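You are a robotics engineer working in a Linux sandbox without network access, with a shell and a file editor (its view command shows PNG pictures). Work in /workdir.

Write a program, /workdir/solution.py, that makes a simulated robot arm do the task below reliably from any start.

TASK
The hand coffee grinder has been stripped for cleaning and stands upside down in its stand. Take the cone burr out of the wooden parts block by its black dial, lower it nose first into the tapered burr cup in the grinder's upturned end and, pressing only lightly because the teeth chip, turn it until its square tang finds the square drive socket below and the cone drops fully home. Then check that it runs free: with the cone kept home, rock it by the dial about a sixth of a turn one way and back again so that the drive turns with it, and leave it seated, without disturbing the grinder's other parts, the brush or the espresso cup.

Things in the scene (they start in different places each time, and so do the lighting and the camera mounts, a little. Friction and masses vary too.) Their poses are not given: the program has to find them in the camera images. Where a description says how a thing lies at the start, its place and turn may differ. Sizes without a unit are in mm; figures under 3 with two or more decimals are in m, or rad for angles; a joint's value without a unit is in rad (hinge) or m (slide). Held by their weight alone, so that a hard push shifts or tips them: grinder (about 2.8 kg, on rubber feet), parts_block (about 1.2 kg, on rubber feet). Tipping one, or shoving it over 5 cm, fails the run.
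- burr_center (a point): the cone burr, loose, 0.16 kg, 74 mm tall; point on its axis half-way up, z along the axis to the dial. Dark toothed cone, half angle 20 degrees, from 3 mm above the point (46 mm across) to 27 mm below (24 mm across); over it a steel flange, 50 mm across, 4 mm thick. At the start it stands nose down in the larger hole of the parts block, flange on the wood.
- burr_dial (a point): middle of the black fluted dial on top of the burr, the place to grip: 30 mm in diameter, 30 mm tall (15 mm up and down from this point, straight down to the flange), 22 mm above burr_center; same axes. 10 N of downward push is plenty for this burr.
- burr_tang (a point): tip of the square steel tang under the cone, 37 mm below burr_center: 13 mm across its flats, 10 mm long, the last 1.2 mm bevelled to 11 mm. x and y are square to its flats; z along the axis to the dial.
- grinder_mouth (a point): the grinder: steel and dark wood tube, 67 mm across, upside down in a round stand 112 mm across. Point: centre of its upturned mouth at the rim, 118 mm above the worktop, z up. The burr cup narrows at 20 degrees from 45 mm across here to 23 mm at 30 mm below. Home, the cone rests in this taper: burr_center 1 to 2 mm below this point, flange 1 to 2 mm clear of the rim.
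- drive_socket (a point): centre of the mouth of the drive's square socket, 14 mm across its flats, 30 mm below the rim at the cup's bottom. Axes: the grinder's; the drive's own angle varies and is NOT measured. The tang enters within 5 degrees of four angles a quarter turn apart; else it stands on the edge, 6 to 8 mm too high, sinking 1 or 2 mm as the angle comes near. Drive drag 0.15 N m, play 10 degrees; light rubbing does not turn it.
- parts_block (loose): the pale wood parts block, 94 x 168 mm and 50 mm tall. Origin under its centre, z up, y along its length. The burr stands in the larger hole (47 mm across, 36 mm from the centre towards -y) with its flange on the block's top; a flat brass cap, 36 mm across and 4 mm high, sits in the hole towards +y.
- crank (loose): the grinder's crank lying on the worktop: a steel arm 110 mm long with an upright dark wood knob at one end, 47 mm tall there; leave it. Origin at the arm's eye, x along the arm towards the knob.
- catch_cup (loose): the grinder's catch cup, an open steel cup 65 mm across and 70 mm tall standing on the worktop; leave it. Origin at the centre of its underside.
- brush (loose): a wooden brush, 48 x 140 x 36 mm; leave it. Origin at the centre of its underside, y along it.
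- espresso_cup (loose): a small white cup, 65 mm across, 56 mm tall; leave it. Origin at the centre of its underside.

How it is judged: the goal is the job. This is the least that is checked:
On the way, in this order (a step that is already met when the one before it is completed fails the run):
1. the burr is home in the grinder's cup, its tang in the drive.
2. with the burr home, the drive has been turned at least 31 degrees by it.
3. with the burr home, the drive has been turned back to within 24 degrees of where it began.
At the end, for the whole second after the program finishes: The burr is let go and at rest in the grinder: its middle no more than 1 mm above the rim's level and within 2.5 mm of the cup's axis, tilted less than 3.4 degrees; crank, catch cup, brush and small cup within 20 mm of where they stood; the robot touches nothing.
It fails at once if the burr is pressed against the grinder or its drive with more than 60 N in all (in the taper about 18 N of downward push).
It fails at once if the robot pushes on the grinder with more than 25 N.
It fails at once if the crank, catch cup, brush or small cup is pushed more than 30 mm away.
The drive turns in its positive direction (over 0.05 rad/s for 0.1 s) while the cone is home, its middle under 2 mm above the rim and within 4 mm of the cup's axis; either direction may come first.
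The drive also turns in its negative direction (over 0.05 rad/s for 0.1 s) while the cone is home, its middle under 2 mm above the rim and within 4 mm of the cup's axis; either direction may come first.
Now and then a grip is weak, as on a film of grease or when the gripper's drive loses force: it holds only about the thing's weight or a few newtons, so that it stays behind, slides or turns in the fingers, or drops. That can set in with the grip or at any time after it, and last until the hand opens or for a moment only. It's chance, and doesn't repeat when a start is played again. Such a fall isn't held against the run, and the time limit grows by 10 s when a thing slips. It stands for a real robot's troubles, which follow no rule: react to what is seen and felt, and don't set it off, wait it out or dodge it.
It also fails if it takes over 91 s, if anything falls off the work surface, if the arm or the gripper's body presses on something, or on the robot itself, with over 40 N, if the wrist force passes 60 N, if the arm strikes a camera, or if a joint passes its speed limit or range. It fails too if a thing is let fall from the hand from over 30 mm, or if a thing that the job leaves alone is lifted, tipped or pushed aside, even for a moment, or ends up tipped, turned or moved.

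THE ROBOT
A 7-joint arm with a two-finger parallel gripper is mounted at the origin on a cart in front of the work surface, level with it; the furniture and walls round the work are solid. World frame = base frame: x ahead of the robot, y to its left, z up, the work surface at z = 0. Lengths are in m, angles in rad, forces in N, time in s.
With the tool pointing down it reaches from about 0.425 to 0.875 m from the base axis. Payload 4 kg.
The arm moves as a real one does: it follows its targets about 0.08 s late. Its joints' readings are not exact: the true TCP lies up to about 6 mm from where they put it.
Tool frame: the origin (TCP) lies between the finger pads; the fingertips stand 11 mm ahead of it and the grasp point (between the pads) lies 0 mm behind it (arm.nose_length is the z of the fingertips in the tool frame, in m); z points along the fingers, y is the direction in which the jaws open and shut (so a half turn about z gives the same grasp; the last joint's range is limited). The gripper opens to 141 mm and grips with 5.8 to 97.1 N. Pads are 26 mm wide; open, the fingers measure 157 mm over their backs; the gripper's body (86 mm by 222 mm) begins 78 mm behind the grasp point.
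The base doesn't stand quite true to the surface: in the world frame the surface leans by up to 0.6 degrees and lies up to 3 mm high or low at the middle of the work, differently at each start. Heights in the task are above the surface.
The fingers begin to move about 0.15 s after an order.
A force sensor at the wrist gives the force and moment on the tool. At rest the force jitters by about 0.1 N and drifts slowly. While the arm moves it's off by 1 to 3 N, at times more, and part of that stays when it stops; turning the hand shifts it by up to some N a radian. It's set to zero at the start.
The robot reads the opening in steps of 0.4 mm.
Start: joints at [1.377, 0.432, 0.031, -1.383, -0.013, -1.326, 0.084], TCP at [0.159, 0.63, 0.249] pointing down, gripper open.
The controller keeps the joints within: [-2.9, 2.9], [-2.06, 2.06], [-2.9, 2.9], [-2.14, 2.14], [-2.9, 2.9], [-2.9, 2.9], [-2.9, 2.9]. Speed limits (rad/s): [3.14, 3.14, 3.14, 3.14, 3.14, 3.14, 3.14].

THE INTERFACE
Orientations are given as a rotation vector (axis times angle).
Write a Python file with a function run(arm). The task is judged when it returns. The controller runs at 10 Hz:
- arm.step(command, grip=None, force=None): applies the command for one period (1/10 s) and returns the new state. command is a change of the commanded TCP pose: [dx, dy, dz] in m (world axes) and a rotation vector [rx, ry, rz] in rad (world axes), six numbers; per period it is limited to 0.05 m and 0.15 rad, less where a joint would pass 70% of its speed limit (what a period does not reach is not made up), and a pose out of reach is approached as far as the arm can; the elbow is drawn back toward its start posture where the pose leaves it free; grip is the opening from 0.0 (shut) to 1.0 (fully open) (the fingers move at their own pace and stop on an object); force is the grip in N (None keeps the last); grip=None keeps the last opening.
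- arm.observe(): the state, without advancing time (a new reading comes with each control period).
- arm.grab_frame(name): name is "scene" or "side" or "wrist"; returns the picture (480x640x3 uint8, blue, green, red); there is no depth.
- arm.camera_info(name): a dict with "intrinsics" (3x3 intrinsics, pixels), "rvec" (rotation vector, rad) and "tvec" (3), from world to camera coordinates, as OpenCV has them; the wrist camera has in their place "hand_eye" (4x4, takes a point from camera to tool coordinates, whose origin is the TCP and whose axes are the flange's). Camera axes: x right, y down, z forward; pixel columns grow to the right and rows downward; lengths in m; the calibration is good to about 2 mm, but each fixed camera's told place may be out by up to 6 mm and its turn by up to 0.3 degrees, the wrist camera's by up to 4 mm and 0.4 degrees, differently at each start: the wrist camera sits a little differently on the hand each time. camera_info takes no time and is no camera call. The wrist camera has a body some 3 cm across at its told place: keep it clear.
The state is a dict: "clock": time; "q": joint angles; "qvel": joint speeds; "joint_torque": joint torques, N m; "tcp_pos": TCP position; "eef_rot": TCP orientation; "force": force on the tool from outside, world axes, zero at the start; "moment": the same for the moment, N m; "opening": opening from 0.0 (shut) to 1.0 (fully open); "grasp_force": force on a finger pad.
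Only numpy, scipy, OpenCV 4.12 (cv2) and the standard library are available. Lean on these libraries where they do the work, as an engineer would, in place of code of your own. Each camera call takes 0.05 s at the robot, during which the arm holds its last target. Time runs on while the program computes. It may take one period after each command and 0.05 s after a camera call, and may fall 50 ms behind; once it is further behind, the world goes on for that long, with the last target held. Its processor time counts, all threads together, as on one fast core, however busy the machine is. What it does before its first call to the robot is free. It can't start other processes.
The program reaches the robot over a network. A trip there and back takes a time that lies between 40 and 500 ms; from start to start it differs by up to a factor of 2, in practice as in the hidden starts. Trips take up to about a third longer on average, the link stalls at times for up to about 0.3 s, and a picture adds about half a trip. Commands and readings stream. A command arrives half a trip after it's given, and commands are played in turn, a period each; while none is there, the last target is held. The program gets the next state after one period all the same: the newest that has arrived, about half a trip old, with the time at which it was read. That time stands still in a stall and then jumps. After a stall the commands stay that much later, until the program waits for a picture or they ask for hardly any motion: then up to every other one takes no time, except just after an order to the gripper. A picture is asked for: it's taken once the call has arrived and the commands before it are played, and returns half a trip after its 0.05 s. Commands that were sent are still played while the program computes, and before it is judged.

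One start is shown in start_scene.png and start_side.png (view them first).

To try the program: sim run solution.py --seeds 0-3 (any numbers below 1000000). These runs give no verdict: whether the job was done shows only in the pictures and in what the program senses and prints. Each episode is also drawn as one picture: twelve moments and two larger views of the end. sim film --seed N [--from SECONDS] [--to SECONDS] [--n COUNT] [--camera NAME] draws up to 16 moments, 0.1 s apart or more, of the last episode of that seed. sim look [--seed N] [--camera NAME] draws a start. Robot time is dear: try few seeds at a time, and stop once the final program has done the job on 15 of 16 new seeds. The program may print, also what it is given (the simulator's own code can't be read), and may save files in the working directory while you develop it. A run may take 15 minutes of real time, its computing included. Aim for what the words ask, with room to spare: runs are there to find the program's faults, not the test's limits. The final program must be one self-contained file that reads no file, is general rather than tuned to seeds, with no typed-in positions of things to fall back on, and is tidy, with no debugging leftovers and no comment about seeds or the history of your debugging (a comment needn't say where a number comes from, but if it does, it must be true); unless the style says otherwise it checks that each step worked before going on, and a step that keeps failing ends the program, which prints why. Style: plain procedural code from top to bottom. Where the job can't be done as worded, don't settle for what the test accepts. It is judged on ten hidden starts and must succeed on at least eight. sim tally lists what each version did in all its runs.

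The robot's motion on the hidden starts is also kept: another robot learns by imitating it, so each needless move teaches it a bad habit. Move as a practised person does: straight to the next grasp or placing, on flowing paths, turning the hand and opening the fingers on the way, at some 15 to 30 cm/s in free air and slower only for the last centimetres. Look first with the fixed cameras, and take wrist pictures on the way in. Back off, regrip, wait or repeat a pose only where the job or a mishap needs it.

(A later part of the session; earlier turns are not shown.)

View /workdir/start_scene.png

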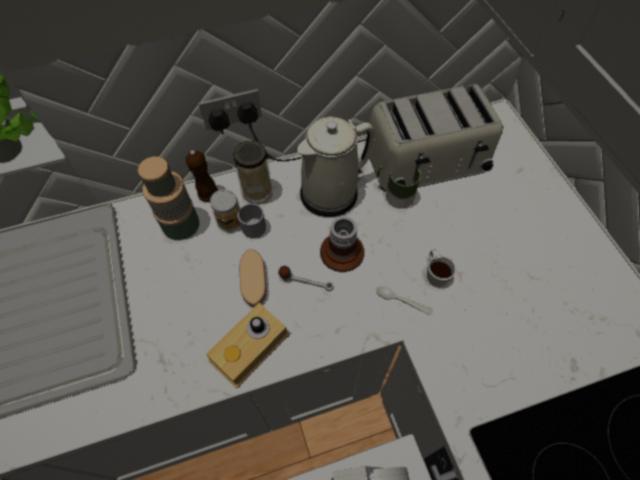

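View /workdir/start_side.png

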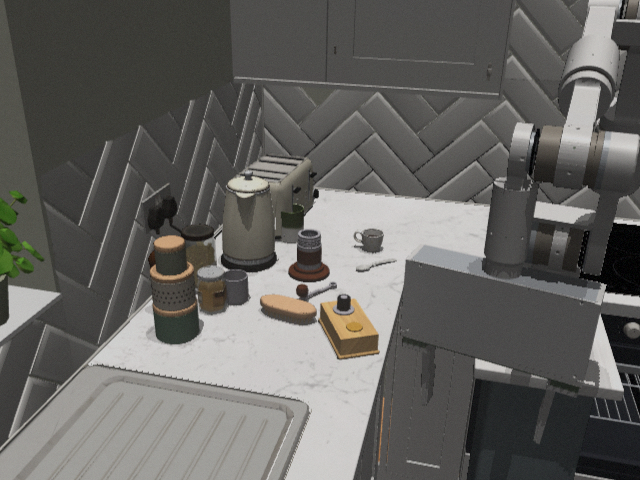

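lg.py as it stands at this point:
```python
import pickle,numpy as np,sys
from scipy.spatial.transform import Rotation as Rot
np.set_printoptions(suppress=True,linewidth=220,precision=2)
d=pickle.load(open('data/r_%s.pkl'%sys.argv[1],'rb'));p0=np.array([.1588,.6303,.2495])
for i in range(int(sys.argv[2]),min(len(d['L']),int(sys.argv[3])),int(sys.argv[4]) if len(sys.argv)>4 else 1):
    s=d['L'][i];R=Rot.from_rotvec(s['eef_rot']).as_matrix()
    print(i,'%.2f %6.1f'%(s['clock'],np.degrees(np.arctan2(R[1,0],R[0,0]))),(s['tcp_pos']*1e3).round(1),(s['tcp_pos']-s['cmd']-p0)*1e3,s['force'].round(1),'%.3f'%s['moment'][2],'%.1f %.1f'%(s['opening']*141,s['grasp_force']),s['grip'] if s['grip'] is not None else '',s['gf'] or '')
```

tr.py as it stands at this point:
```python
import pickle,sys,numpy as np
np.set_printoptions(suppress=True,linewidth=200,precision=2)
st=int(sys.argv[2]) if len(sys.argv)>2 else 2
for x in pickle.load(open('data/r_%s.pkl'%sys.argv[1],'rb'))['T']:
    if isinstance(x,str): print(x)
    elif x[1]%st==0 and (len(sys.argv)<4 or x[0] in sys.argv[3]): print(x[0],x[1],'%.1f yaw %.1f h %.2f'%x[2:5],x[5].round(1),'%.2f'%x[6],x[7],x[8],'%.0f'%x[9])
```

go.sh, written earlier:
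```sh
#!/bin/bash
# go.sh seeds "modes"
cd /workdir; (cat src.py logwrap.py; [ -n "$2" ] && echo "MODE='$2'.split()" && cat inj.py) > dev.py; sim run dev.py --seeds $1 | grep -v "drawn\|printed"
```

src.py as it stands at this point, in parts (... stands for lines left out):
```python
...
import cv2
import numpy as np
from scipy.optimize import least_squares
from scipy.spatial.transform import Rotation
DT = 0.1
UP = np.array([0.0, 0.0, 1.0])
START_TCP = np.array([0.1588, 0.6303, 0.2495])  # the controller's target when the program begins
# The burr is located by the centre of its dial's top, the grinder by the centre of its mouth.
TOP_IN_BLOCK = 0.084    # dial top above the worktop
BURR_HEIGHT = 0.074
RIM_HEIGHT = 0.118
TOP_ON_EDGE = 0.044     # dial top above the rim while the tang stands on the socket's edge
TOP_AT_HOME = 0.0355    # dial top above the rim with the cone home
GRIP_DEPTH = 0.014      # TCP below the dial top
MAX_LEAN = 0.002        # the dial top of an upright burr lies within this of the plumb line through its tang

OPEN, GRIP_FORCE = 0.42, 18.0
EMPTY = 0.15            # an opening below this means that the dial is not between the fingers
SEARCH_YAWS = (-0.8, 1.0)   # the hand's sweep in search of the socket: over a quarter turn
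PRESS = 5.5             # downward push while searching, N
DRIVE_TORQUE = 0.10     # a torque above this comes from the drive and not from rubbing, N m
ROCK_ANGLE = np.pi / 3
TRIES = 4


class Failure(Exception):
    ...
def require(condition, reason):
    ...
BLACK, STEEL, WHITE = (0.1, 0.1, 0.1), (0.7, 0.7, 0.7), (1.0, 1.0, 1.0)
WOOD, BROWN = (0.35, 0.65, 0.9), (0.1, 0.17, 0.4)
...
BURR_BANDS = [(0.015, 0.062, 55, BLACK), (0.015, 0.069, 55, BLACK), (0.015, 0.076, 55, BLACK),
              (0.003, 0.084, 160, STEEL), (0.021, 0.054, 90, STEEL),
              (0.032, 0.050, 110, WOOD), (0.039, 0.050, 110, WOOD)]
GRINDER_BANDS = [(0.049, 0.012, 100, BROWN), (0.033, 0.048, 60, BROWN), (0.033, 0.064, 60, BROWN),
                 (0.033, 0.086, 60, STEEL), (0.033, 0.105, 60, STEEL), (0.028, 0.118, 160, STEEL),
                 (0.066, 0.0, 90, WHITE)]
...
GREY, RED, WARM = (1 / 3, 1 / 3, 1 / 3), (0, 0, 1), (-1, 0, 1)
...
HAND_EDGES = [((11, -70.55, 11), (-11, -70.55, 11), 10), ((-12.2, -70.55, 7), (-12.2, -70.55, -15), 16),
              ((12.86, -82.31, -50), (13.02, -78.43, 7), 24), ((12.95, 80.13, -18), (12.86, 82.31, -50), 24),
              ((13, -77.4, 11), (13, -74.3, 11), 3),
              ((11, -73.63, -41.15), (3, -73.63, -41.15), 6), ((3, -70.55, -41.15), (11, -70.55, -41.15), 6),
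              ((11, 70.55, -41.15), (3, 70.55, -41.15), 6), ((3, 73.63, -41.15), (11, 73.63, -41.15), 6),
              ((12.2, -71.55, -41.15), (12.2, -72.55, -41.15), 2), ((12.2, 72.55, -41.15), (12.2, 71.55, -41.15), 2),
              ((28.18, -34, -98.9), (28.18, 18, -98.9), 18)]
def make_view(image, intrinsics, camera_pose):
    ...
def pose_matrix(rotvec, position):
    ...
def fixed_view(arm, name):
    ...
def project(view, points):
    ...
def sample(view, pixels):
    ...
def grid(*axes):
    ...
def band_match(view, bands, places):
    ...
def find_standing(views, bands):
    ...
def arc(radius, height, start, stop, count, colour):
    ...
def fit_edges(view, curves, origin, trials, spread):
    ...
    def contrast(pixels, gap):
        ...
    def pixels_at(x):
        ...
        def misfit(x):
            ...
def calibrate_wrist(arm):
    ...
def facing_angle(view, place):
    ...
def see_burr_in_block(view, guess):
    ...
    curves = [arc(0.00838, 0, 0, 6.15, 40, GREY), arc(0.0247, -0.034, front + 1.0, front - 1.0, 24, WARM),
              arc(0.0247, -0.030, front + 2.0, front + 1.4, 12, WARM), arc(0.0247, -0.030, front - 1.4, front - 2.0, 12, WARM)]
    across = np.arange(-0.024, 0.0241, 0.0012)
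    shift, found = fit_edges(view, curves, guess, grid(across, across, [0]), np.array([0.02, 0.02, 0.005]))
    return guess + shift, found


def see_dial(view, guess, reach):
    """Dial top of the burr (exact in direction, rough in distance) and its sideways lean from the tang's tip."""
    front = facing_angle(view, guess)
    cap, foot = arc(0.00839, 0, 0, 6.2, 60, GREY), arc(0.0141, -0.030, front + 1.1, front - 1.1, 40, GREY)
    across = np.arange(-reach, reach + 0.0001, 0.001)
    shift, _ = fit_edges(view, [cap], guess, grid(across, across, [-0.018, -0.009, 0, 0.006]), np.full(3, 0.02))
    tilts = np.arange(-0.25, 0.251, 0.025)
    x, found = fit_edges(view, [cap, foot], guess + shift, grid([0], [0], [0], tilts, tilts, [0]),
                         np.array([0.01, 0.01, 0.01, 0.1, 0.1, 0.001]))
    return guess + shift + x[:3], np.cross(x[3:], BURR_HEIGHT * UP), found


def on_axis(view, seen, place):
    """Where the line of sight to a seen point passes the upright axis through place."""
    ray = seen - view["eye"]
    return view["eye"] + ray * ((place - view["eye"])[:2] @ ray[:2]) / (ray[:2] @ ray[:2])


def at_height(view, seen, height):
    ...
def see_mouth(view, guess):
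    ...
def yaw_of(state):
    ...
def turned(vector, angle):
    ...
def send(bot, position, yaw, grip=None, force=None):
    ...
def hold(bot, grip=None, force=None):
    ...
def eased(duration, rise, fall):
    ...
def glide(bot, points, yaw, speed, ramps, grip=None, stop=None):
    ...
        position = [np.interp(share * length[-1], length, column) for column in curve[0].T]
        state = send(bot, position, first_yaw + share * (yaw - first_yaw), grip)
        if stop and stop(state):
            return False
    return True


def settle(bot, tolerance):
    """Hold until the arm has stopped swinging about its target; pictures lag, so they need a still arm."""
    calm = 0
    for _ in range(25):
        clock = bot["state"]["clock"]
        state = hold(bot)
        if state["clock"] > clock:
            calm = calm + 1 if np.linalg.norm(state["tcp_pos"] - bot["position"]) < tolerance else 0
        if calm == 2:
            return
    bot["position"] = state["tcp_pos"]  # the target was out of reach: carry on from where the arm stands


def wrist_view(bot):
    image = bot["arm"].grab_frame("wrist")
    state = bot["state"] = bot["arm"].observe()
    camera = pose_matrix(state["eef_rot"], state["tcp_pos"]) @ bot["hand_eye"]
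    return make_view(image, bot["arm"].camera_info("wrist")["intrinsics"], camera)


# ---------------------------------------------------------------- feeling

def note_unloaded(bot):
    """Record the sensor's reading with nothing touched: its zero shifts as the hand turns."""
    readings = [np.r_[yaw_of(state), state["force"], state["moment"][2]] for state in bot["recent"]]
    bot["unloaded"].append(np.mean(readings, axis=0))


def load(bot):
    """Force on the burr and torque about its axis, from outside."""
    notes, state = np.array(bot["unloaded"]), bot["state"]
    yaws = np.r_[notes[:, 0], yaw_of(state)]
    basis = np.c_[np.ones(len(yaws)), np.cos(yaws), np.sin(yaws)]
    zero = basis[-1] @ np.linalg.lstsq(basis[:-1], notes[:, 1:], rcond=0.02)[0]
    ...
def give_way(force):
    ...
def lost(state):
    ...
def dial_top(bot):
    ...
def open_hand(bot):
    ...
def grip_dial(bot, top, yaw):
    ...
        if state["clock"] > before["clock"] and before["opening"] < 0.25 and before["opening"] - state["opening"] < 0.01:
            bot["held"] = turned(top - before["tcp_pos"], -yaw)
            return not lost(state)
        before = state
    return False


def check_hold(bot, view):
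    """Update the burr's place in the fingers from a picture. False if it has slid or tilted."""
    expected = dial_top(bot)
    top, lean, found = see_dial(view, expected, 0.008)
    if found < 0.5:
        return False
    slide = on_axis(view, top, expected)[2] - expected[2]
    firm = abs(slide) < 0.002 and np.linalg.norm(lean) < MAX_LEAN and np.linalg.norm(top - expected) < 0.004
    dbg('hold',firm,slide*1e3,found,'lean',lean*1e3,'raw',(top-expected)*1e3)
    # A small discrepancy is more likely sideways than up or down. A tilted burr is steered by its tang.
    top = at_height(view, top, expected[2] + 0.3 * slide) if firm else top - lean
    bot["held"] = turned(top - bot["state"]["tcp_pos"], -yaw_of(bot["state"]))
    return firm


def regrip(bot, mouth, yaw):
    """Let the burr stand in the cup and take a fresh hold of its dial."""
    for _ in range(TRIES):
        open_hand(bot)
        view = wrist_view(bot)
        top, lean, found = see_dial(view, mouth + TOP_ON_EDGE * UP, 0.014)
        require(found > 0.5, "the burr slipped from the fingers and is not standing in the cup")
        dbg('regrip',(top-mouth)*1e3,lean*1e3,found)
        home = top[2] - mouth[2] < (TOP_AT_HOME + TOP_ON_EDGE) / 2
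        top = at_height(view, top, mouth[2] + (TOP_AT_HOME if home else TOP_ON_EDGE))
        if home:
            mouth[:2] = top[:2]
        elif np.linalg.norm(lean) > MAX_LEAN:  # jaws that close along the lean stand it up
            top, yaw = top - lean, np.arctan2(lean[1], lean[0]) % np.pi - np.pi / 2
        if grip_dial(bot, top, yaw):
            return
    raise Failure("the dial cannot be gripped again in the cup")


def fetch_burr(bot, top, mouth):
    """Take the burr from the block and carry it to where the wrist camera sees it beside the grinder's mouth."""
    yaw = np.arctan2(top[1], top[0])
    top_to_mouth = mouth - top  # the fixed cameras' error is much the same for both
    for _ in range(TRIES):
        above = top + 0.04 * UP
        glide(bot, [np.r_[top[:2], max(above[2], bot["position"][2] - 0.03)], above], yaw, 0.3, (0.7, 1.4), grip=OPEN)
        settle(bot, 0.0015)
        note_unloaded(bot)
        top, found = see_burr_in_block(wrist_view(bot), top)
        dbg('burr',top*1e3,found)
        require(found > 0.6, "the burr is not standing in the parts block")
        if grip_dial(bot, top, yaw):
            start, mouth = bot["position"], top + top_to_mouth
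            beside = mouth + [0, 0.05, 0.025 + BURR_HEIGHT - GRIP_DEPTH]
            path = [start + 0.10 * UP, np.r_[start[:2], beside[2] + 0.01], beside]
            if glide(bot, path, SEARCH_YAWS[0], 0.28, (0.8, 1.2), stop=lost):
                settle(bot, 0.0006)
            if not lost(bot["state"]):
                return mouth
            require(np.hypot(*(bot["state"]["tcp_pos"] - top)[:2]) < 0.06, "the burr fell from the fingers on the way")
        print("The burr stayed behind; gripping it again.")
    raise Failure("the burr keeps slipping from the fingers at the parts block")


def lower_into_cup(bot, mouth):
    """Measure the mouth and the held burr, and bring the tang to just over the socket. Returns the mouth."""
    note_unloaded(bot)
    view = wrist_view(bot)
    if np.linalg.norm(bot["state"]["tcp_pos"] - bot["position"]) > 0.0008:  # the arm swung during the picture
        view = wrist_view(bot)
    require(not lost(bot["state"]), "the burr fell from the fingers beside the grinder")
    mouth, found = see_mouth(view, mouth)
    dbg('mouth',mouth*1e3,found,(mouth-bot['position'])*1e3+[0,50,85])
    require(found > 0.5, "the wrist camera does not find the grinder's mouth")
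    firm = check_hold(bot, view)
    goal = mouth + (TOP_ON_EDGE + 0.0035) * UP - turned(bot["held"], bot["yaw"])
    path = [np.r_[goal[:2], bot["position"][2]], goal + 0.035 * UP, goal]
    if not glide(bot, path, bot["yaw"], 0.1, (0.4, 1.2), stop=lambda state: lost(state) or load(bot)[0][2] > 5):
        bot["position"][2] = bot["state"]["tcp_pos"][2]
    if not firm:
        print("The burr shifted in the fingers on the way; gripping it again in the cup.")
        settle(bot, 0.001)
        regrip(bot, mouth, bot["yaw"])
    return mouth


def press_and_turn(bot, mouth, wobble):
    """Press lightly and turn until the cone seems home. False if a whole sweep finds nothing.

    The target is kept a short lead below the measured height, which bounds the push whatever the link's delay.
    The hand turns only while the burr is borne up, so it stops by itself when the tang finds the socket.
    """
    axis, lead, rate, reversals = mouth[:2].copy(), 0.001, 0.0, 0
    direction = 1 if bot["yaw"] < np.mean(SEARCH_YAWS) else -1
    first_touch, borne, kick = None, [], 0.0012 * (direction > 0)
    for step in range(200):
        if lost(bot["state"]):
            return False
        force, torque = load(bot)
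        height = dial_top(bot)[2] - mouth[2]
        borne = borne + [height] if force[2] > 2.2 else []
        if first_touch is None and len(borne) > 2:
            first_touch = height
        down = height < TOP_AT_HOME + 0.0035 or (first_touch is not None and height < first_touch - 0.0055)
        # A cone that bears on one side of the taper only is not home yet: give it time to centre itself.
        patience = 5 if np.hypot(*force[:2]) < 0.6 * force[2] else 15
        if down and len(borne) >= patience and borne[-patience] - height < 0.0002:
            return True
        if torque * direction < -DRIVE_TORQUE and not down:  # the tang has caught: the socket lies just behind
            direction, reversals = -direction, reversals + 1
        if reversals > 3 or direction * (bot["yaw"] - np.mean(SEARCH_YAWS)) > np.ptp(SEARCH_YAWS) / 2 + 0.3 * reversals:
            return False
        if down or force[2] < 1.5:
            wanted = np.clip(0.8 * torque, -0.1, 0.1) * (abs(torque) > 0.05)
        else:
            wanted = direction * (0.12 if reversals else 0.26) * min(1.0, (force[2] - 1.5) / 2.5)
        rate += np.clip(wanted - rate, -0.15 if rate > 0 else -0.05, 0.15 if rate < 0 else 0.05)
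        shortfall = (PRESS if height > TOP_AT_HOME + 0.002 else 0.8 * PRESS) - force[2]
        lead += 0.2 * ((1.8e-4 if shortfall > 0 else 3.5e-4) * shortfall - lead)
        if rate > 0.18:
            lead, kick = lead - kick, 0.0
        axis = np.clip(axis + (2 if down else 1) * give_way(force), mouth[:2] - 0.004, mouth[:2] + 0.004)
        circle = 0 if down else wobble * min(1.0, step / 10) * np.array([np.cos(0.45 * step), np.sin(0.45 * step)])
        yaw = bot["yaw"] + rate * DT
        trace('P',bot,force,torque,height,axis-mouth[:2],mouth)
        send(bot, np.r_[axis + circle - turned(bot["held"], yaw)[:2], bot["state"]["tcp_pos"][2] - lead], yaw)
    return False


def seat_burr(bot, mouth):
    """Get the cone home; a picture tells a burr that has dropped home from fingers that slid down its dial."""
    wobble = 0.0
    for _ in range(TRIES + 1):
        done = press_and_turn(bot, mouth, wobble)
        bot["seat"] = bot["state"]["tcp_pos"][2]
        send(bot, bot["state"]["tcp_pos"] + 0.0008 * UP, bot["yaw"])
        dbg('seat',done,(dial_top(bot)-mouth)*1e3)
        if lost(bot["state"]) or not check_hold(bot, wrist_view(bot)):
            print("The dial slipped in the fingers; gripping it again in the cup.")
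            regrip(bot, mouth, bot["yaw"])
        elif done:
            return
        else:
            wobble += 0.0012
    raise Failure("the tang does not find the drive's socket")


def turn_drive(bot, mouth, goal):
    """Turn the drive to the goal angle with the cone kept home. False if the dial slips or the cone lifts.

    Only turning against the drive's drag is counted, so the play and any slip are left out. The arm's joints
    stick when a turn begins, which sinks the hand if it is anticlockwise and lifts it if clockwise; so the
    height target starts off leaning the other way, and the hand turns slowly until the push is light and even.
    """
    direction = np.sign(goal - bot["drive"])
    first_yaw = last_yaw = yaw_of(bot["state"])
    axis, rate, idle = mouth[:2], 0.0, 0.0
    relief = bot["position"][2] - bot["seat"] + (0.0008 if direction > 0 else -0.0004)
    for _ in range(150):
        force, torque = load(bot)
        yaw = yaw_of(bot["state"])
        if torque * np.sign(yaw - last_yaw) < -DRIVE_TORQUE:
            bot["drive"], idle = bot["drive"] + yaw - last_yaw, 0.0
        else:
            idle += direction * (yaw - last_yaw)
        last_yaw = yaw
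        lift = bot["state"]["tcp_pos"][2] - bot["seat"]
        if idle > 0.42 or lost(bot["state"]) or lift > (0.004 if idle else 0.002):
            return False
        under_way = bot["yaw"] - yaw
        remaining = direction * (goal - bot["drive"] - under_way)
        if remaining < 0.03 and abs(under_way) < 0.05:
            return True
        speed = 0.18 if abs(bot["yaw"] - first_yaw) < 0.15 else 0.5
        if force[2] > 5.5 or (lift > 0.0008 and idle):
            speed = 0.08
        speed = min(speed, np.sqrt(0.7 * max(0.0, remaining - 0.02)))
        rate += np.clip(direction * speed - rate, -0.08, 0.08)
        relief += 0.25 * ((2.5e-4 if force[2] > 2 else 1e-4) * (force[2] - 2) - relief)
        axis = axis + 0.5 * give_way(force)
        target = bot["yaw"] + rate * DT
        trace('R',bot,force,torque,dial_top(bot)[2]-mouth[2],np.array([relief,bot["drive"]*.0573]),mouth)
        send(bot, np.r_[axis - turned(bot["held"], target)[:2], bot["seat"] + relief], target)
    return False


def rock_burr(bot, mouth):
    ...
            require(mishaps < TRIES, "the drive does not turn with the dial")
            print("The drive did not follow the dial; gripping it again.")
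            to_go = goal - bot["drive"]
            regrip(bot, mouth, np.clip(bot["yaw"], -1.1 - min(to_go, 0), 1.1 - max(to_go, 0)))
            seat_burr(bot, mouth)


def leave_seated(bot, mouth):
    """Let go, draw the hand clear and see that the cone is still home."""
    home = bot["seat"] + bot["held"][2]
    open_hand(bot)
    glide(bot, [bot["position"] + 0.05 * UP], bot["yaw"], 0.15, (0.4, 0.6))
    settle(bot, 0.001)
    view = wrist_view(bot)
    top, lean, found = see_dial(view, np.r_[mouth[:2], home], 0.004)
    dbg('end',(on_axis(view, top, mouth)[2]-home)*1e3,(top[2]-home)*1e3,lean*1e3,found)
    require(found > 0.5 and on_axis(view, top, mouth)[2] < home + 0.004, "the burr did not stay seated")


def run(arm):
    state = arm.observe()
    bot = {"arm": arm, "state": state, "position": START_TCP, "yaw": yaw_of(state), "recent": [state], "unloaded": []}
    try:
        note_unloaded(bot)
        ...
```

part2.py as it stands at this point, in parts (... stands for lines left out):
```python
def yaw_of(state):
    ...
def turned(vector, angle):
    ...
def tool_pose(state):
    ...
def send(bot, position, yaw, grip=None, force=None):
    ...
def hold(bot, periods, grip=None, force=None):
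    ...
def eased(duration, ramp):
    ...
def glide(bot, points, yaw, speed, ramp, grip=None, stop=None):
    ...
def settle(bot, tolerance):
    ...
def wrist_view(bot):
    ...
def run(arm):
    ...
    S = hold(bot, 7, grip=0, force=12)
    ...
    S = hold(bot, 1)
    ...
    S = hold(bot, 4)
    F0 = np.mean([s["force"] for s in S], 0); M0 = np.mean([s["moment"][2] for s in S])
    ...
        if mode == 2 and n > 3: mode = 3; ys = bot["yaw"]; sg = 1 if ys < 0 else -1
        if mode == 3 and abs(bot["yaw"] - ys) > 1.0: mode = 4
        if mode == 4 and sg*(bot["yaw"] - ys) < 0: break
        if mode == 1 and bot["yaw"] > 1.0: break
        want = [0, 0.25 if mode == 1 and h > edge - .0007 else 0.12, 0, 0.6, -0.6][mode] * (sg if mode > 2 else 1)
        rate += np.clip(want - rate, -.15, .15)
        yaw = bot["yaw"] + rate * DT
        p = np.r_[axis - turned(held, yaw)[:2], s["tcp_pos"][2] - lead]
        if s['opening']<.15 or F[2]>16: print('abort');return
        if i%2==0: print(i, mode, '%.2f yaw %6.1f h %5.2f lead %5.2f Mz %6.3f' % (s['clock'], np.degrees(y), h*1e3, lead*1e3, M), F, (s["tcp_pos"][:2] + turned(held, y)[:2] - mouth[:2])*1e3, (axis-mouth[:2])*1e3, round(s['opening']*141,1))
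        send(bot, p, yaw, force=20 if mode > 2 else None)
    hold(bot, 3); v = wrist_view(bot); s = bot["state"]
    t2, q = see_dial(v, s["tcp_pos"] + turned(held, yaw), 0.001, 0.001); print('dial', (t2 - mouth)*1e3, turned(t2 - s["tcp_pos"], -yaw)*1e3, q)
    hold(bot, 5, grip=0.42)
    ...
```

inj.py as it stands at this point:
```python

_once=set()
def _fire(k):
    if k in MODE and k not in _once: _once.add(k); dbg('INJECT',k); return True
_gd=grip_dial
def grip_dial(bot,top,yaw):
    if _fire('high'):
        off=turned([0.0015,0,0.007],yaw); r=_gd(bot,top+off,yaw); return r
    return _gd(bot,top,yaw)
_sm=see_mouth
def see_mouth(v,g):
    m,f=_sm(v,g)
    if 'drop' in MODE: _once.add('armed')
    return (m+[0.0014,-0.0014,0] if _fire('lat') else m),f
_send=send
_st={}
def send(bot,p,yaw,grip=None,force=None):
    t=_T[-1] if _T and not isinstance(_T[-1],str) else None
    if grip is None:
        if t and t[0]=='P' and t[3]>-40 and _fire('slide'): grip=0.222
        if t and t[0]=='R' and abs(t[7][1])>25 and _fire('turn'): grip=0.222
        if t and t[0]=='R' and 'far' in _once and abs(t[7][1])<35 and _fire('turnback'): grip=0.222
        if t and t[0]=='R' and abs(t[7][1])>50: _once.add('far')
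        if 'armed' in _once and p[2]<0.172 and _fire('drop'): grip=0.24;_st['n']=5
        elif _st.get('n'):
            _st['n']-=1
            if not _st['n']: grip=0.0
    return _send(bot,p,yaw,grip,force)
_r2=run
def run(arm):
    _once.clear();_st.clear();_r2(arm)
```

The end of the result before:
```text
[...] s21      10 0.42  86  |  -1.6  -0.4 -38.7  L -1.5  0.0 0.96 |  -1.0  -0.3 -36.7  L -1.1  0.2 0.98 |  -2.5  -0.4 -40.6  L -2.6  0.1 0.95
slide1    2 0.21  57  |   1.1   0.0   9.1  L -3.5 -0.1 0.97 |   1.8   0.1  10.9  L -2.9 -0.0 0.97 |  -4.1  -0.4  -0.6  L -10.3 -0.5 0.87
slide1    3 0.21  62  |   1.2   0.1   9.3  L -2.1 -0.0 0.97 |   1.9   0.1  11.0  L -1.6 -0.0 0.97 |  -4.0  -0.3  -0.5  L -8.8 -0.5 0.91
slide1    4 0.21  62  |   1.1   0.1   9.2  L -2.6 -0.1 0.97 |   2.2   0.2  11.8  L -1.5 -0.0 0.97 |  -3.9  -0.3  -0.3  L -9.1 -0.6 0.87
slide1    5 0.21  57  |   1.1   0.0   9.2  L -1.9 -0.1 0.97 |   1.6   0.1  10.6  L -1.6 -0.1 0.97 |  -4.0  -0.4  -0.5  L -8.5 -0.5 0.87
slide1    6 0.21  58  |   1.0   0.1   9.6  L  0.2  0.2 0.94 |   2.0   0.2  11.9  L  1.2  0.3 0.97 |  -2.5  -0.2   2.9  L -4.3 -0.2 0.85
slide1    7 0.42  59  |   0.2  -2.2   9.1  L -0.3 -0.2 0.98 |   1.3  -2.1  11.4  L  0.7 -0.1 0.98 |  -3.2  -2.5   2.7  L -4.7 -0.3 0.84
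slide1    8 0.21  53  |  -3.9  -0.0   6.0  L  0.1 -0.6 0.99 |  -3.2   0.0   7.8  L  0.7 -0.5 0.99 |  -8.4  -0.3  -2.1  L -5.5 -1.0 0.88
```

```bash
cd /workdir && python - <<'E'
s=open('src.py').read()
def rep(a,b):
    global s
    assert s.count(a)==1,a
    s=s.replace(a,b)
def between(a,b,new):
    global s
    i=s.index(a);j=s.index(b);s=s[:i]+new+s[j:]
between('def see_dial','def on_axis','''def see_dial(view, guess, reach):
    """Dial top of the burr, from its steel cap: exact in direction, but only good to a few mm in distance."""
    across = np.arange(-reach, reach + 0.0001, 0.001)
    trials = grid(across, across, [-0.018, -0.009, 0, 0.006])
    shift, found = fit_edges(view, [arc(0.00835, 0, 0, 6.2, 60, GREY)], guess, trials, np.full(3, 0.01))
    return guess + shift, found


''')
between('def check_hold','def fetch_burr','''def check_hold(bot, view):
    """Update the burr's place in the fingers from a picture. False if it has slipped."""
    expected = dial_top(bot)
    top, found = see_dial(view, expected, 0.008)
    if found < 0.5:
        return False
    dbg('raw',(top-expected)*1e3)
    top = on_axis(view, top, expected)
    slide = top[2] - expected[2]
    firm = -0.002 < slide < 0.003
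    if firm:  # a small discrepancy is more likely sideways than up or down
        top = at_height(view, top, expected[2] + 0.3 * slide)
    dbg('hold',firm,slide*1e3,found)
    bot["held"] = turned(top - bot["state"]["tcp_pos"], -yaw_of(bot["state"]))
    return firm


def regrip(bot, mouth, yaw):
    """Let the burr stand in the cup and take a fresh hold of its dial, at the given yaw if it is home."""
    for _ in range(TRIES):
        open_hand(bot)
        view = still_view(bot, 0.0008)
        top, found = see_dial(view, mouth + TOP_ON_EDGE * UP, 0.014)
        require(found > 0.5, "the burr slipped from the fingers and is not standing in the cup")
        if_home, if_on_edge = (at_height(view, top, mouth[2] + height) for height in (TOP_AT_HOME, TOP_ON_EDGE))
        dbg('regrip',(top-mouth)*1e3,(if_home-mouth)*1e3,(if_on_edge-mouth)*1e3,found)
        if top[2] < mouth[2] + TOP_AT_HOME + 0.005 and np.hypot(*(if_home - mouth)[:2]) < 0.002:
            top, mouth[:2] = if_home, if_home[:2]
        else:  # it may lean or stand off centre: jaws that close along its offset stand it up on the cup's axis
            offset = if_on_edge - mouth
            top, yaw = mouth + TOP_ON_EDGE * UP, np.arctan2(offset[1], offset[0]) % np.pi - np.pi / 2
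        if grip_dial(bot, top, yaw):
            return
    raise Failure("the dial cannot be gripped again in the cup")


''')
rep("MAX_LEAN = 0.002        # the dial top of an upright burr lies within this of the plumb line through its tang\n","")
between('def settle','# ---------------------------------------------------------------- feeling','''def settle(bot, tolerance):
    """Hold until the arm has stopped swinging about its target."""
    calm = 0
    for _ in range(25):
        clock = bot["state"]["clock"]
        state = hold(bot)
        if state["clock"] > clock:
            calm = calm + 1 if np.linalg.norm(state["tcp_pos"] - bot["position"]) < tolerance else 0
        if calm == 2:
            return
    bot["position"] = state["tcp_pos"]  # the target was out of reach: carry on from where the arm stands


def wrist_view(bot):
    image = bot["arm"].grab_frame("wrist")
    state = bot["state"] = bot["arm"].observe()
    camera = pose_matrix(state["eef_rot"], state["tcp_pos"]) @ bot["hand_eye"]
    return make_view(image, bot["arm"].camera_info("wrist")["intrinsics"], camera)


def still_view(bot, tolerance):
    """A wrist picture with the arm at rest; pictures lag the joint readings, so a swinging arm spoils them."""
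    settle(bot, tolerance)
    view = wrist_view(bot)
    swung = np.linalg.norm(bot["state"]["tcp_pos"] - bot["position"]) > 1.3 * tolerance
    return wrist_view(bot) if swung else view


''')
between('def fetch_burr','def press_and_turn','''def fetch_burr(bot, top, mouth):
    """Take the burr from the block and carry it to where the wrist camera sees it beside the grinder's mouth."""
    yaw = np.arctan2(top[1], top[0])
    top_to_mouth = mouth - top  # the fixed cameras' error is much the same for both
    for _ in range(TRIES):
        above = top + 0.04 * UP
        glide(bot, [np.r_[top[:2], max(above[2], bot["position"][2] - 0.03)], above], yaw, 0.3, (0.7, 1.4), grip=OPEN)
        top, found = see_burr_in_block(still_view(bot, 0.0015), top)
        note_unloaded(bot)
        dbg('burr',top*1e3,found)
        require(found > 0.6, "the burr is not standing in the parts block")
        if grip_dial(bot, top, yaw):
            start, mouth = bot["position"], top + top_to_mouth
            beside = mouth + [0, 0.05, 0.025 + BURR_HEIGHT - GRIP_DEPTH]
            path = [start + 0.10 * UP, np.r_[start[:2], beside[2] + 0.01], beside]
            if glide(bot, path, SEARCH_YAW, 0.28, (0.8, 1.2), stop=lost):
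                return mouth
            require(np.hypot(*(bot["state"]["tcp_pos"] - top)[:2]) < 0.06, "the burr fell from the fingers on the way")
        print("The burr stayed behind; gripping it again.")
    raise Failure("the burr keeps slipping from the fingers at the parts block")


def lower_into_cup(bot, mouth):
    """Measure the mouth and the held burr, and bring the tang to just over the socket. Returns the mouth."""
    view = still_view(bot, 0.0006)
    note_unloaded(bot)
    require(not lost(bot["state"]), "the burr fell from the fingers beside the grinder")
    mouth, found = see_mouth(view, mouth)
    dbg('mouth',mouth*1e3,found,(mouth-bot['position'])*1e3+[0,50,85])
    require(found > 0.5, "the wrist camera does not find the grinder's mouth")
    firm = check_hold(bot, view)
    goal = mouth + (TOP_ON_EDGE + 0.0035) * UP - turned(bot["held"], bot["yaw"])
    path = [np.r_[goal[:2], bot["position"][2]], goal + 0.035 * UP, goal]
    if not glide(bot, path, bot["yaw"], 0.1, (0.4, 1.2), stop=lambda state: load(bot)[0][2] > 5):
        bot["position"][2] = bot["state"]["tcp_pos"][2]
    if not firm:
        print("The burr slid in the fingers on the way; gripping it again in the cup.")
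        regrip(bot, mouth, bot["yaw"])
    return mouth


''')
rep("SEARCH_YAWS = (-0.8, 1.0)   # the hand's sweep in search of the socket: over a quarter turn","SEARCH_YAW = -0.8       # the hand's yaw at which the search for the socket begins\nSWEEP = 1.8             # how far the hand turns in that search: a little over a quarter turn")
rep('''    direction = 1 if bot["yaw"] < np.mean(SEARCH_YAWS) else -1
    first_touch, borne, kick = None, [], 0.0012 * (direction > 0)
    for step in range(200):''','''    direction = 1 if bot["yaw"] < 0 else -1
    middle = bot["yaw"] + direction * SWEEP / 2
    first_touch, borne, kick, phase = None, [], 0.0012 * (direction > 0), 0.0
    for _ in range(200):''')
rep('''direction * (bot["yaw"] - np.mean(SEARCH_YAWS)) > np.ptp(SEARCH_YAWS) / 2 + 0.3 * reversals''','''direction * (bot["yaw"] - middle) > SWEEP / 2 + 0.1 * reversals''')
rep('''/ 2.5)
        rate +=''','''/ 2.5)
            phase += 2.1 * abs(wanted)
        rate +=''')
rep('''        circle = 0 if down else wobble * min(1.0, step / 10) * np.array([np.cos(0.45 * step), np.sin(0.45 * step)])
''','''        held = bot["held"] + [sway * np.sin(phase), 0, 0]
''')
rep('''axis + circle - turned(bot["held"], yaw)[:2]''','''axis - turned(held, yaw)[:2]''')
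rep("def press_and_turn(bot, mouth, wobble):","def press_and_turn(bot, mouth, sway):")
rep('''when the tang finds the socket.
    """''','''when the tang finds the socket.
    It sways by the given amount along the finger pads, the one direction in which the jaws do not centre the burr.
    """''')
between('def seat_burr','def turn_drive','''def seat_burr(bot, mouth):
    """Get the cone home; a picture tells a burr that has dropped home from fingers that slid down its dial."""
    sway = 0.0
    for _ in range(TRIES + 1):
        done = press_and_turn(bot, mouth, sway)
        bot["seat"] = bot["state"]["tcp_pos"][2]
        send(bot, bot["state"]["tcp_pos"] + 0.0008 * UP, bot["yaw"])
        dbg('seat',done,(dial_top(bot)-mouth)*1e3)
        if lost(bot["state"]) or not check_hold(bot, wrist_view(bot)):
            print("The dial slipped in the fingers; gripping it again in the cup.")
        elif done:
            return
        else:
            print("The tang did not find the socket; squaring the burr and searching again.")
            sway = 0.002
        regrip(bot, mouth, bot["yaw"])
    raise Failure("the tang does not find the drive's socket")


''')
between('def leave_seated','def run','''def leave_seated(bot, mouth):
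    """Let go, draw the hand clear and see that the cone is still home."""
    home = bot["seat"] + bot["held"][2]
    open_hand(bot)
    glide(bot, [bot["position"] + 0.05 * UP], bot["yaw"], 0.15, (0.4, 0.6))
    view = still_view(bot, 0.001)
    top, found = see_dial(view, np.r_[mouth[:2], home], 0.004)
    dbg('end',(on_axis(view, top, mouth)[2]-home)*1e3,(top[2]-home)*1e3,found)
    require(found > 0.5 and on_axis(view, top, mouth)[2] < home + 0.004, "the burr did not stay seated")


''')
open('src.py','w').write(s)
E
./go.sh 20 "high turn"; ./go.sh 22 "drop"
```

```text
seed 20: ran (43.28 s, 0.23 s of it while the program computed)
  peaks (forces smoothed over 0.04 s; joint_speed as a share of its limit): {'wrist_N': 9.76, 'joint_speed': 0.28}
    [0.8 k0] coarse 0.93 [0.54 0.11] 0.93
    [0.9 k0] [ 0.49 -0.15] 0.80
    [5.2 k40] burr [529.71 105.36  80.31] 0.93
    [5.2 k40] INJECT high
    [9.4 k80] mouth [ 483.   -144.48  113.21] 1.00 [ 3.29  5.15 -1.1 ]
    [9.4 k80] raw [-1.92  1.76 -9.6 ]
    [9.4 k80] hold False -3.71 1.00
    The burr slid in the fingers on the way; gripping it again in the cup.
    [12.1 k104] regrip [ 5.01 -4.6  44.13] [ 2.44 -2.36 35.5 ] [ 4.97 -4.57 44.  ] 0.97
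    [25.9 k242] seat True [-0.88 -0.78 37.58]
    [26.1 k242] raw [1.34 0.01 1.14]
    [26.1 k242] hold True -1.75 1.00
    [28.4 k265] INJECT turn
    The drive did not follow the dial; gripping it again.
    [30.8 k286] regrip [-1.52 -1.12 30.81] [-0.46  0.63 35.5 ] [ 1.47  3.82 44.  ] 1.00
    [33.2 k310] seat True [ 0.04  0.02 35.43]
    [33.4 k310] raw [-1.21 -0.85 -2.9 ]
    [33.4 k310] hold True 0.37 0.90
    [41.9 k391] end -1.09 -0.45 1.00
    The burr is home and the drive ran free both ways.
    P dur 17.8 yaw 48..34 maxFz 10.5 maxlat 3.5 maxM 0.14 h 35.4..44.0 touch [43.8]
    R dur 13.5 yaw -21..-5 maxFz 4.8 maxlat 3.0 maxM 0.27 h 35.5..37.7 touch [35.6]
    rock load est 37 drive 0..59 end 4
    log 75577 q4 -1.91
1 run
seed 22: ran (36.53 s, 0.22 s of it while the program computed)
  peaks (forces smoothed over 0.04 s; joint_speed as a share of its limit): {'wrist_N': 15.25, 'joint_speed': 0.27}
    [0.7 k0] coarse 0.93 [0.43 0.17] 0.94
    [0.8 k0] [ 0.43 -0.12] 0.79
    [4.1 k31] burr [429.49 166.56  78.06] 1.00
    [9.3 k80] mouth [ 430.75 -121.74  112.64] 1.00 [ 1.26 -3.3   0.58]
    [9.3 k80] raw [ 0.16 -0.41  1.3 ]
    [9.3 k80] hold True 0.44 1.00
    [10.1 k88] INJECT drop
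    [20.5 k192] seat True [ 0.58  0.27 41.15]
    [20.8 k192] raw [ 0.33  0.23 -4.13]
    [20.8 k192] hold False -4.93 1.00
    The dial slipped in the fingers; gripping it again in the cup.
    [23.9 k221] regrip [ 0.13  0.81 35.89] [ 0.04  0.66 35.5 ] [ 1.95  3.95 44.  ] 1.00
    [25.6 k238] seat True [-0.11  0.09 35.44]
    [25.8 k238] raw [0.32 0.14 0.76]
    [25.8 k238] hold True 0.15 1.00
    [35.2 k330] end -0.46 -3.39 1.00
    The burr is home and the drive ran free both ways.
    P dur 14.3 yaw -46..56 maxFz 16.7 maxlat 2.8 maxM 0.05 h 35.4..48.5 touch [48.5]
    R dur 7.7 yaw 56..57 maxFz 8.5 maxlat 3.7 maxM 0.22 h 35.5..36.4 touch [35.5]
    rock load est 43 drive -59..0 end -4
    log 69813 q4 -2.01
1 run
```

```bash
cd /workdir && python lg.py 69813 188 224 2; python tr.py 75577 4 | sed -n '8,62p' | cut -c1-110; python lg.py 75577 240 245; python lg.py 75577 306 312
```

```text
188 20.23   56.0 [ 431.4 -121.4  139.7] [0.14 0.47 0.36] [0.1 0.4 8.2] -0.035 29.7 17.9  
190 20.42   56.0 [ 431.4 -121.4  139.7] [0.15 0.48 0.07] [0.  0.4 8. ] -0.033 29.7 17.9  
192 20.85   56.0 [ 431.4 -121.4  139.7] [ 0.   -0.    0.22] [0.3 0.4 8. ] -0.032 29.7 17.9 0.42 
194 21.05   56.0 [ 430.4 -121.1  138.9] [-1.06  0.3  -0.51] [-0.9  0.2 -1.4] 0.016 32.1 0.0 0.42 
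196 21.25   56.0 [ 428.6 -120.7  138.4] [-2.8   0.64 -1.05] [-0.8  0.3  0.3] 0.008 56.3 0.0  
198 21.44   56.0 [ 429.4 -120.9  138.4] [-2.02  0.48 -1.04] [-0.7  0.5  0.6] 0.016 59.1 0.0  
200 21.65   56.0 [ 429.8 -120.9  138.4] [-1.61  0.47 -1.05] [-0.6  0.4  0.3] 0.006 59.1 0.0  
202 21.84   56.0 [ 430.2 -120.9  138.7] [-1.26  0.48 -0.79] [-0.7  0.4  0.4] 0.007 59.1 0.0  
204 22.05   56.0 [ 431.  -121.1  139. ] [-0.39  0.24 -0.4 ] [-0.4  0.4  0.2] 0.008 59.1 0.0  
206 22.25   56.0 [ 431.3 -121.2  139.2] [-0.15  0.14 -0.28] [-0.7  0.4  0.1] 0.012 59.1 0.0  
208 22.44   56.0 [ 431.3 -121.3  139.2] [-0.08  0.02 -0.23] [-0.6  0.5 -0. ] 0.014 59.1 0.0  
210 22.64   56.0 [ 431.4 -121.3  139.2] [-0.06  0.01 -0.23] [-0.7  0.5  0. ] 0.015 59.1 0.0  
212 22.85   56.0 [ 431.4 -121.3  139.2] [-0.05  0.01 -0.22] [-0.8  0.7  0.2] 0.007 59.1 0.0  
214 23.05   56.0 [ 431.4 -121.3  139.2] [-0.06  0.01 -0.22] [-0.8  0.6 -0. ] 0.009 59.1 0.0  
216 23.25   56.0 [ 431.4 -121.3  139.2] [-0.06  0.01 -0.23] [-0.6  0.5  0. ] 0.020 59.1 0.0  
218 23.45   56.0 [ 431.4 -121.3  139.2] [-0.06  0.01 -0.23] [-0.7  0.4  0.3] 0.011 59.1 0.0  
220 23.65   56.0 [ 431.4 -121.3  139.2] [-0.06  0.01 -0.22] [-0.8  0.5 -0. ] 0.015 59.1 0.0  
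222 24.06   56.0 [ 431.4 -121.3  139.2] [ 0.25 -0.13  1.41] [-0.6  0.5 -0.1] 0.008 59.1 0.0  
[12.1 k104] regrip [ 5.01 -4.6  44.13] [ 2.44 -2.36 35.5 ] [ 4.97 -4.57 44.  ] 0.97
P 136 15.3 yaw 47.6 h 43.91 [ 0.  -0.2  3.1] 0.00 [0. 0.] [ 0.09 -0.  ] 18
P 140 15.7 yaw 45.8 h 43.62 [-0.3 -0.2  6.8] 0.01 [0. 0.] [-0.09 -0.12] 18
P 144 16.1 yaw 40.3 h 43.68 [-1.7  0.4  6.2] 0.03 [-0.01  0.  ] [-0.13 -0.16] 18
P 148 16.4 yaw 34.4 h 43.71 [-1.4 -0.6  5.7] 0.02 [-0.01  0.  ] [ 0.04 -0.19] 18
P 152 16.9 yaw 28.3 h 43.72 [-1.5 -1.2  4.7] 0.02 [-0.02 -0.01] [-0.08 -0.05] 18
P 156 17.3 yaw 22.4 h 43.68 [-1.3 -0.5  5.2] 0.02 [-0.02 -0.01] [-0.05  0.03] 18
P 160 17.7 yaw 16.4 h 43.64 [-1.4 -0.1  5.8] 0.02 [-0.03 -0.02] [-0.11 -0.06] 18
P 164 18.1 yaw 10.5 h 43.60 [-1.8 -0.9  5.2] 0.01 [-0.04 -0.02] [-0.09 -0.03] 18
P 168 18.5 yaw 4.5 h 43.54 [-1.5 -1.   5.3] 0.02 [-0.07 -0.04] [-0.14 -0.04] 18
P 172 18.9 yaw -1.5 h 43.46 [-1.5 -0.4  5.1] 0.02 [-0.11 -0.05] [-0.14 -0.02] 18
P 176 19.3 yaw -7.4 h 43.35 [-1.2 -0.4  5.3] 0.02 [-0.13 -0.05] [-0.14  0.04] 18
P 180 19.7 yaw -13.2 h 42.97 [-0.6 -1.2  1.7] -0.00 [-0.15 -0.05] [ 0.17 -0.24] 18
P 184 20.1 yaw -15.0 h 42.80 [-0.9 -1.8  2.6] -0.00 [-0.16 -0.07] [ 0.05 -0.27] 18
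P 188 20.5 yaw -16.7 h 42.64 [-1.5 -1.4  3.2] 0.01 [-0.19 -0.11] [ 0.15 -0.33] 18
P 192 20.9 yaw -20.8 h 42.42 [-1.8 -1.8  2.8] 0.01 [-0.26 -0.22] [-0.07 -0.59] 18
P 196 21.3 yaw -23.5 h 42.17 [-0.6 -2.2  1. ] 0.03 [-0.3 -0.3] [-0.32 -0.71] 18
P 200 21.7 yaw -24.1 h 41.59 [-1.4 -2.7  4. ] 0.04 [-0.36 -0.41] [-0.33 -0.8 ] 18
P 204 22.1 yaw -27.9 h 41.39 [-1.2 -2.5  6. ] 0.13 [-0.43 -0.57] [-0.47 -0.83] 18
P 208 22.5 yaw -29.6 h 41.20 [-1.2 -2.3  8.8] 0.11 [-0.49 -0.68] [-0.53 -0.9 ] 18
P 212 22.9 yaw -27.0 h 40.41 [-1.1 -2.1  9.7] 0.06 [-0.55 -0.76] [-0.04 -1.15] 18
P 216 23.3 yaw -24.2 h 39.72 [-0.2 -2.1  7.6] 0.06 [-0.57 -0.84] [-0.3  -1.02] 18
P 220 23.7 yaw -21.4 h 38.82 [-0.3 -2.6  3. ] 0.02 [-0.62 -1.03] [-0.36 -0.93] 18
P 224 24.1 yaw -21.1 h 38.79 [-0.4 -2.2  2.2] 0.01 [-0.66 -1.22] [-0.4  -0.93] 18
P 228 24.5 yaw -21.1 h 38.56 [-0.5 -2.2  3.2] 0.01 [-0.7  -1.41] [-0.41 -0.91] 18
P 232 24.9 yaw -21.0 h 38.22 [-0.6 -1.5  4.2] 0.03 [-0.74 -1.52] [-0.55 -0.88] 18
P 236 25.3 yaw -21.2 h 37.93 [-0.7 -1.3  5.8] 0.04 [-0.75 -1.55] [-0.72 -0.85] 18
P 240 25.7 yaw -21.1 h 37.67 [-0.5  0.   6.1] 0.04 [-0.75 -1.55] [-0.84 -0.79] 18
[25.9 k242] seat True [-0.88 -0.78 37.58]
[26.1 k242] raw [1.34 0.01 1.14]
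[26.1 k242] hold True -1.75 1.00
R 244 26.3 yaw -21.2 h 37.21 [-0.  -0.2 -0.4] 0.02 [0.58 0.  ] [ 0.01 -0.01] 18
R 248 26.7 yaw -17.7 h 37.60 [ 0.2 -0.2  0.8] -0.00 [0.03 0.  ] [0.38 0.05] 18
R 252 27.1 yaw -13.6 h 37.07 [0.2 0.3 0.1] -0.01 [-0.1  0. ] [0.16 0.17] 18
R 256 27.5 yaw -8.2 h 37.07 [-0.3  0.8  0.9] -0.07 [-0.12  0.  ] [0.11 0.05] 18
R 260 27.9 yaw 2.6 h 37.09 [ 1.   0.7 -0.5] -0.17 [-0.17 10.83] [0.17 0.1 ] 18
R 264 28.3 yaw 13.8 h 37.09 [ 2.1  0.2 -1.2] -0.16 [-0.24 22.06] [0.3  0.18] 18
[28.4 k265] INJECT turn
R 268 28.7 yaw 25.6 h 37.08 [0.5 0.5 2.7] -0.00 [-0.15 30.9 ] [0.21 0.28] 0
R 272 29.1 yaw 37.4 h 37.28 [-0.4  0.7  1.8] 0.01 [-0.08 30.9 ] [-0.93  0.09] 0
[30.8 k286] regrip [-1.52 -1.12 30.81] [-0.46  0.63 35.5 ] [ 1.47  3.82 44.  ] 1.00
P 304 32.6 yaw 34.0 h 35.50 [-0.2  0.5  1.3] -0.03 [0. 0.] [0. 0.] 18
P 308 33.0 yaw 34.0 h 35.42 [-1.8  1.1  6.4] -0.02 [-0.11  0.07] [0.05 0.01] 18
[33.2 k310] seat True [ 0.04  0.02 35.43]
[33.4 k310] raw [-1.21 -0.85 -2.9 ]
[33.4 k310] hold True 0.37 0.90
R 312 33.6 yaw 34.1 h 35.58 [-0.8  0.3  1.6] -0.05 [ 0.82 30.9 ] [-0.11  0.01] 18
R 316 34.0 yaw 37.3 h 35.56 [-1.9  0.2  4.8] -0.24 [ 0.44 32.89] [-0.03 -0.03] 18
R 320 34.4 yaw 40.6 h 35.71 [-1.6 -0.1 -2.9] -0.17 [ 0.06 36.11] [ 0.02 -0.03] 18
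R 324 34.8 yaw 44.0 h 35.72 [-0.8 -0.5 -3.3] -0.18 [-0.34 39.53] [-0.01 -0.01] 18
R 328 35.2 yaw 52.2 h 35.66 [-1.6 -1.1 -0.9] -0.17 [-0.33 47.75] [ 0.08 -0.03] 18
R 332 35.6 yaw 59.4 h 35.63 [-1.4  0.2  0.2] -0.20 [-0.26 54.95] [ 0.13 -0.07] 18
R 336 36.0 yaw 63.1 h 35.59 [-1.1  0.4  2.1] -0.18 [-0.21 58.69] [ 0.16 -0.08] 18
R 340 36.4 yaw 61.1 h 35.78 [-0.2 -0.4 -1.4] -0.00 [-0.27 58.92] [-0.02 -0.06] 18
R 344 36.8 yaw 56.9 h 35.56 [-0.5 -0.5  3. ] 0.05 [-0.03 58.92] [ 0.05 -0.07] 18
240 25.76  -21.1 [ 481.9 -144.5  137.3] [-0.1   0.75 -0.03] [ 5.1 -3.7  4.9] 0.173 29.7 17.9  
241 25.86  -21.1 [ 481.8 -144.5  137.2] [-0.03  0.02 -0.87] [ 5.1 -3.4  4.7] 0.175 29.7 17.9  
242 26.21  -21.2 [ 481.9 -144.5  137.3] [ 0.01 -0.   -1.13] [ 5.4 -3.9 -0.7] 0.188 29.7 17.9  
243 26.31  -21.2 [ 481.9 -144.5  137.4] [ 0.02  0.01 -0.77] [ 5.5 -4.1 -1.9] 0.167 29.7 17.9  
244 26.41  -20.7 [ 481.9 -144.5  137.5] [ 0.06  0.02 -0.34] [ 5.6 -4.6 -3.4] 0.137 29.7 17.9  
306 32.86   34.0 [ 482.3 -144.3  134.6] [ 0.08 -0.01  0.47] [1.1 0.7 5.2] 0.044 29.7 18.0  
307 32.96   34.0 [ 482.3 -144.3  134.6] [ 0.13 -0.03  0.22] [1.5 0.6 4.9] 0.047 29.7 18.0  
308 33.06   34.0 [ 482.3 -144.3  134.6] [ 0.16 -0.05  0.03] [1.5 0.4 4.3] 0.044 29.7 18.0  
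309 33.16   34.0 [ 482.3 -144.3  134.6] [-0.    0.   -0.79] [1.7 0.4 4.1] 0.045 29.7 18.0  
310 33.49   34.0 [ 482.3 -144.3  134.7] [-0.09  0.01 -1.31] [1.6 0.4 2.1] 0.048 29.7 18.0  
311 33.59   34.1 [ 482.3 -144.3  134.7] [-0.1   0.   -1.05] [ 2.5 -0.1  0. ] 0.011 29.7 18.0
```

```bash
cd /workdir && python - <<'E'
s=open('src.py').read()
def rep(a,b):
    global s
    assert s.count(a)==1,a
    s=s.replace(a,b)
rep('''stop=lambda state: load(bot)[0][2] > 5):
        bot["position"][2] = bot["state"]["tcp_pos"][2]
''','''stop=lambda state: lost(state) or load(bot)[0][2] > 5):
        send(bot, np.r_[bot["position"][:2], bot["state"]["tcp_pos"][2]], bot["yaw"])
''')
rep('''        down = height < TOP_AT_HOME + 0.0035 or (first_touch is not None and height < first_touch - 0.0055)
        # A cone that bears on one side of the taper only is not home yet: give it time to centre itself.
        patience = 5 if np.hypot(*force[:2]) < 0.6 * force[2] else 15
''','''        to_go = height - (TOP_AT_HOME if first_touch is None else max(TOP_AT_HOME, first_touch - 0.0085))
        down = to_go < 0.0035
        # A cone that stalls high, or on one side of the taper, may only be binding: give it time to creep home.
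        patience = 5 if to_go < 0.0012 and np.hypot(*force[:2]) < 0.6 * force[2] else 15
''')
open('src.py','w').write(s)
E
./go.sh 23 "lat"; sed -i "s/grip=0.24;_st\['n'\]=5/grip=0.3;_st['n']=6/; s/p\[2\]<0.172/p[2]<0.185/" inj.py; ./go.sh 24 "drop"
```

```text
seed 23: ran (82.43 s, 0.3 s of it while the program computed)
  peaks (forces smoothed over 0.04 s; joint_speed as a share of its limit): {'wrist_N': 13.63, 'joint_speed': 0.28}
    [0.8 k0] coarse 0.74 [0.5  0.07] 0.95
    [0.8 k0] [ 0.61 -0.19] 0.85
    [4.6 k35] burr [492.69  68.56  82.66] 0.91
    [9.7 k83] INJECT lat
    [9.7 k83] mouth [ 599.09 -191.54  115.36] 1.00 [-3.6   4.9  -1.31]
    [9.7 k83] raw [ 0.05  0.08 -0.34]
    [9.7 k83] hold True -0.30 1.00
    [19.2 k178] seat False [-0.43  0.06 45.33]
    [19.5 k178] raw [0.03 0.32 0.05]
    [19.5 k178] hold True -0.58 1.00
    The tang did not find the socket; squaring the burr and searching again.
    [20.8 k189] regrip [ 1.97  9.29 45.92] [-0.09  5.55 35.5 ] [ 1.59  8.6  44.  ] 0.92
    [31.5 k296] seat False [-1.25 -0.13 43.65]
    [31.7 k296] raw [-0.53  0.38  2.27]
    [31.7 k296] hold True 1.33 1.00
    The tang did not find the socket; squaring the burr and searching again.
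    [33.0 k306] regrip [ 0.88 10.45 45.73] [ 1.73  6.27 35.5 ] [ 1.02  9.74 44.  ] 0.90
    [47.3 k449] seat False [-1.27  0.84 43.41]
    [47.7 k449] raw [-0.34  0.65  3.21]
    [47.7 k449] hold True 1.71 1.00
    The tang did not find the socket; squaring the burr and searching again.
    [48.7 k457] regrip [-1.14 10.92 45.91] [-0.11  6.72 35.5 ] [-0.95 10.15 44.  ] 0.92
    [63.1 k601] seat False [ 0.06 -0.48 43.73]
    [63.3 k601] raw [ 1.01  4.86 -4.94]
    [63.3 k601] hold False 5.27 1.00
    The dial slipped in the fingers; gripping it again in the cup.
    [64.6 k612] regrip [ 3.89 16.72 29.3 ] [ 3.58 13.49 35.5 ] [ 3.15  9.05 44.  ] 0.83
    [75.8 k724] seat False [-1.35  2.13 43.24]
    [76.1 k724] raw [-0.21  1.75  2.72]
    [76.1 k724] hold True -1.12 1.00
    The tang did not find the socket; squaring the burr and searching again.
    [77.8 k739] regrip [ 2.18  8.75 46.23] [ 2.32  4.15 35.5 ] [ 2.21  7.79 44.  ] 0.92
    Stopped: the tang does not find the drive's socket.
    P dur 64.3 yaw -46..80 maxFz 14.6 maxlat 6.0 maxM 0.08 h 43.0..47.9 touch [45.1]
    log 49413 q4 -1.94
1 run
seed 24: ran (39.16 s, 0.19 s of it while the program computed)
  peaks (forces smoothed over 0.04 s; joint_speed as a share of its limit): {'wrist_N': 21.69, 'joint_speed': 0.18}
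    [0.7 k0] coarse 0.95 [0.46 0.13] 0.91
    [0.8 k0] [ 0.6  -0.24] 0.81
    [4.3 k33] burr [457.32 132.03  82.26] 0.97
    [9.8 k85] mouth [ 593.8  -236.81  111.72] 1.00 [-3.52  1.15 -4.54]
    [9.8 k85] raw [-0.09  0.23 -0.55]
    [9.8 k85] hold True -0.03 1.00
    [10.3 k91] INJECT drop
    [14.9 k137] seat False [-0.25  0.47 49.14]
    [15.2 k137] raw [  0.12  -0.14 -13.58]
    [15.2 k137] hold False -14.02 1.00
    The dial slipped in the fingers; gripping it again in the cup.
    [16.3 k146] regrip [ 0.09  0.32 35.82] [-0.01  0.4  35.5 ] [ 2.47 -1.93 44.  ] 1.00
    [18.2 k165] seat True [ 0.03 -0.02 35.41]
    [18.4 k165] raw [ 0.14 -0.27  1.03]
    [18.4 k165] hold True 0.36 1.00
    [37.8 k355] end -0.24 -1.74 1.00
    The burr is home and the drive ran free both ways.
    P dur 6.4 yaw -46..-46 maxFz 21.9 maxlat 6.8 maxM 0.24 h 35.4..49.9 touch [49.0]
    R dur 17.1 yaw -46..-54 maxFz 12.8 maxlat 7.1 maxM 0.50 h 34.8..37.1 touch [35.5]
    rock load est 60 drive 0..58 end 5
    log 84217 q4 -1.98
1 run
```

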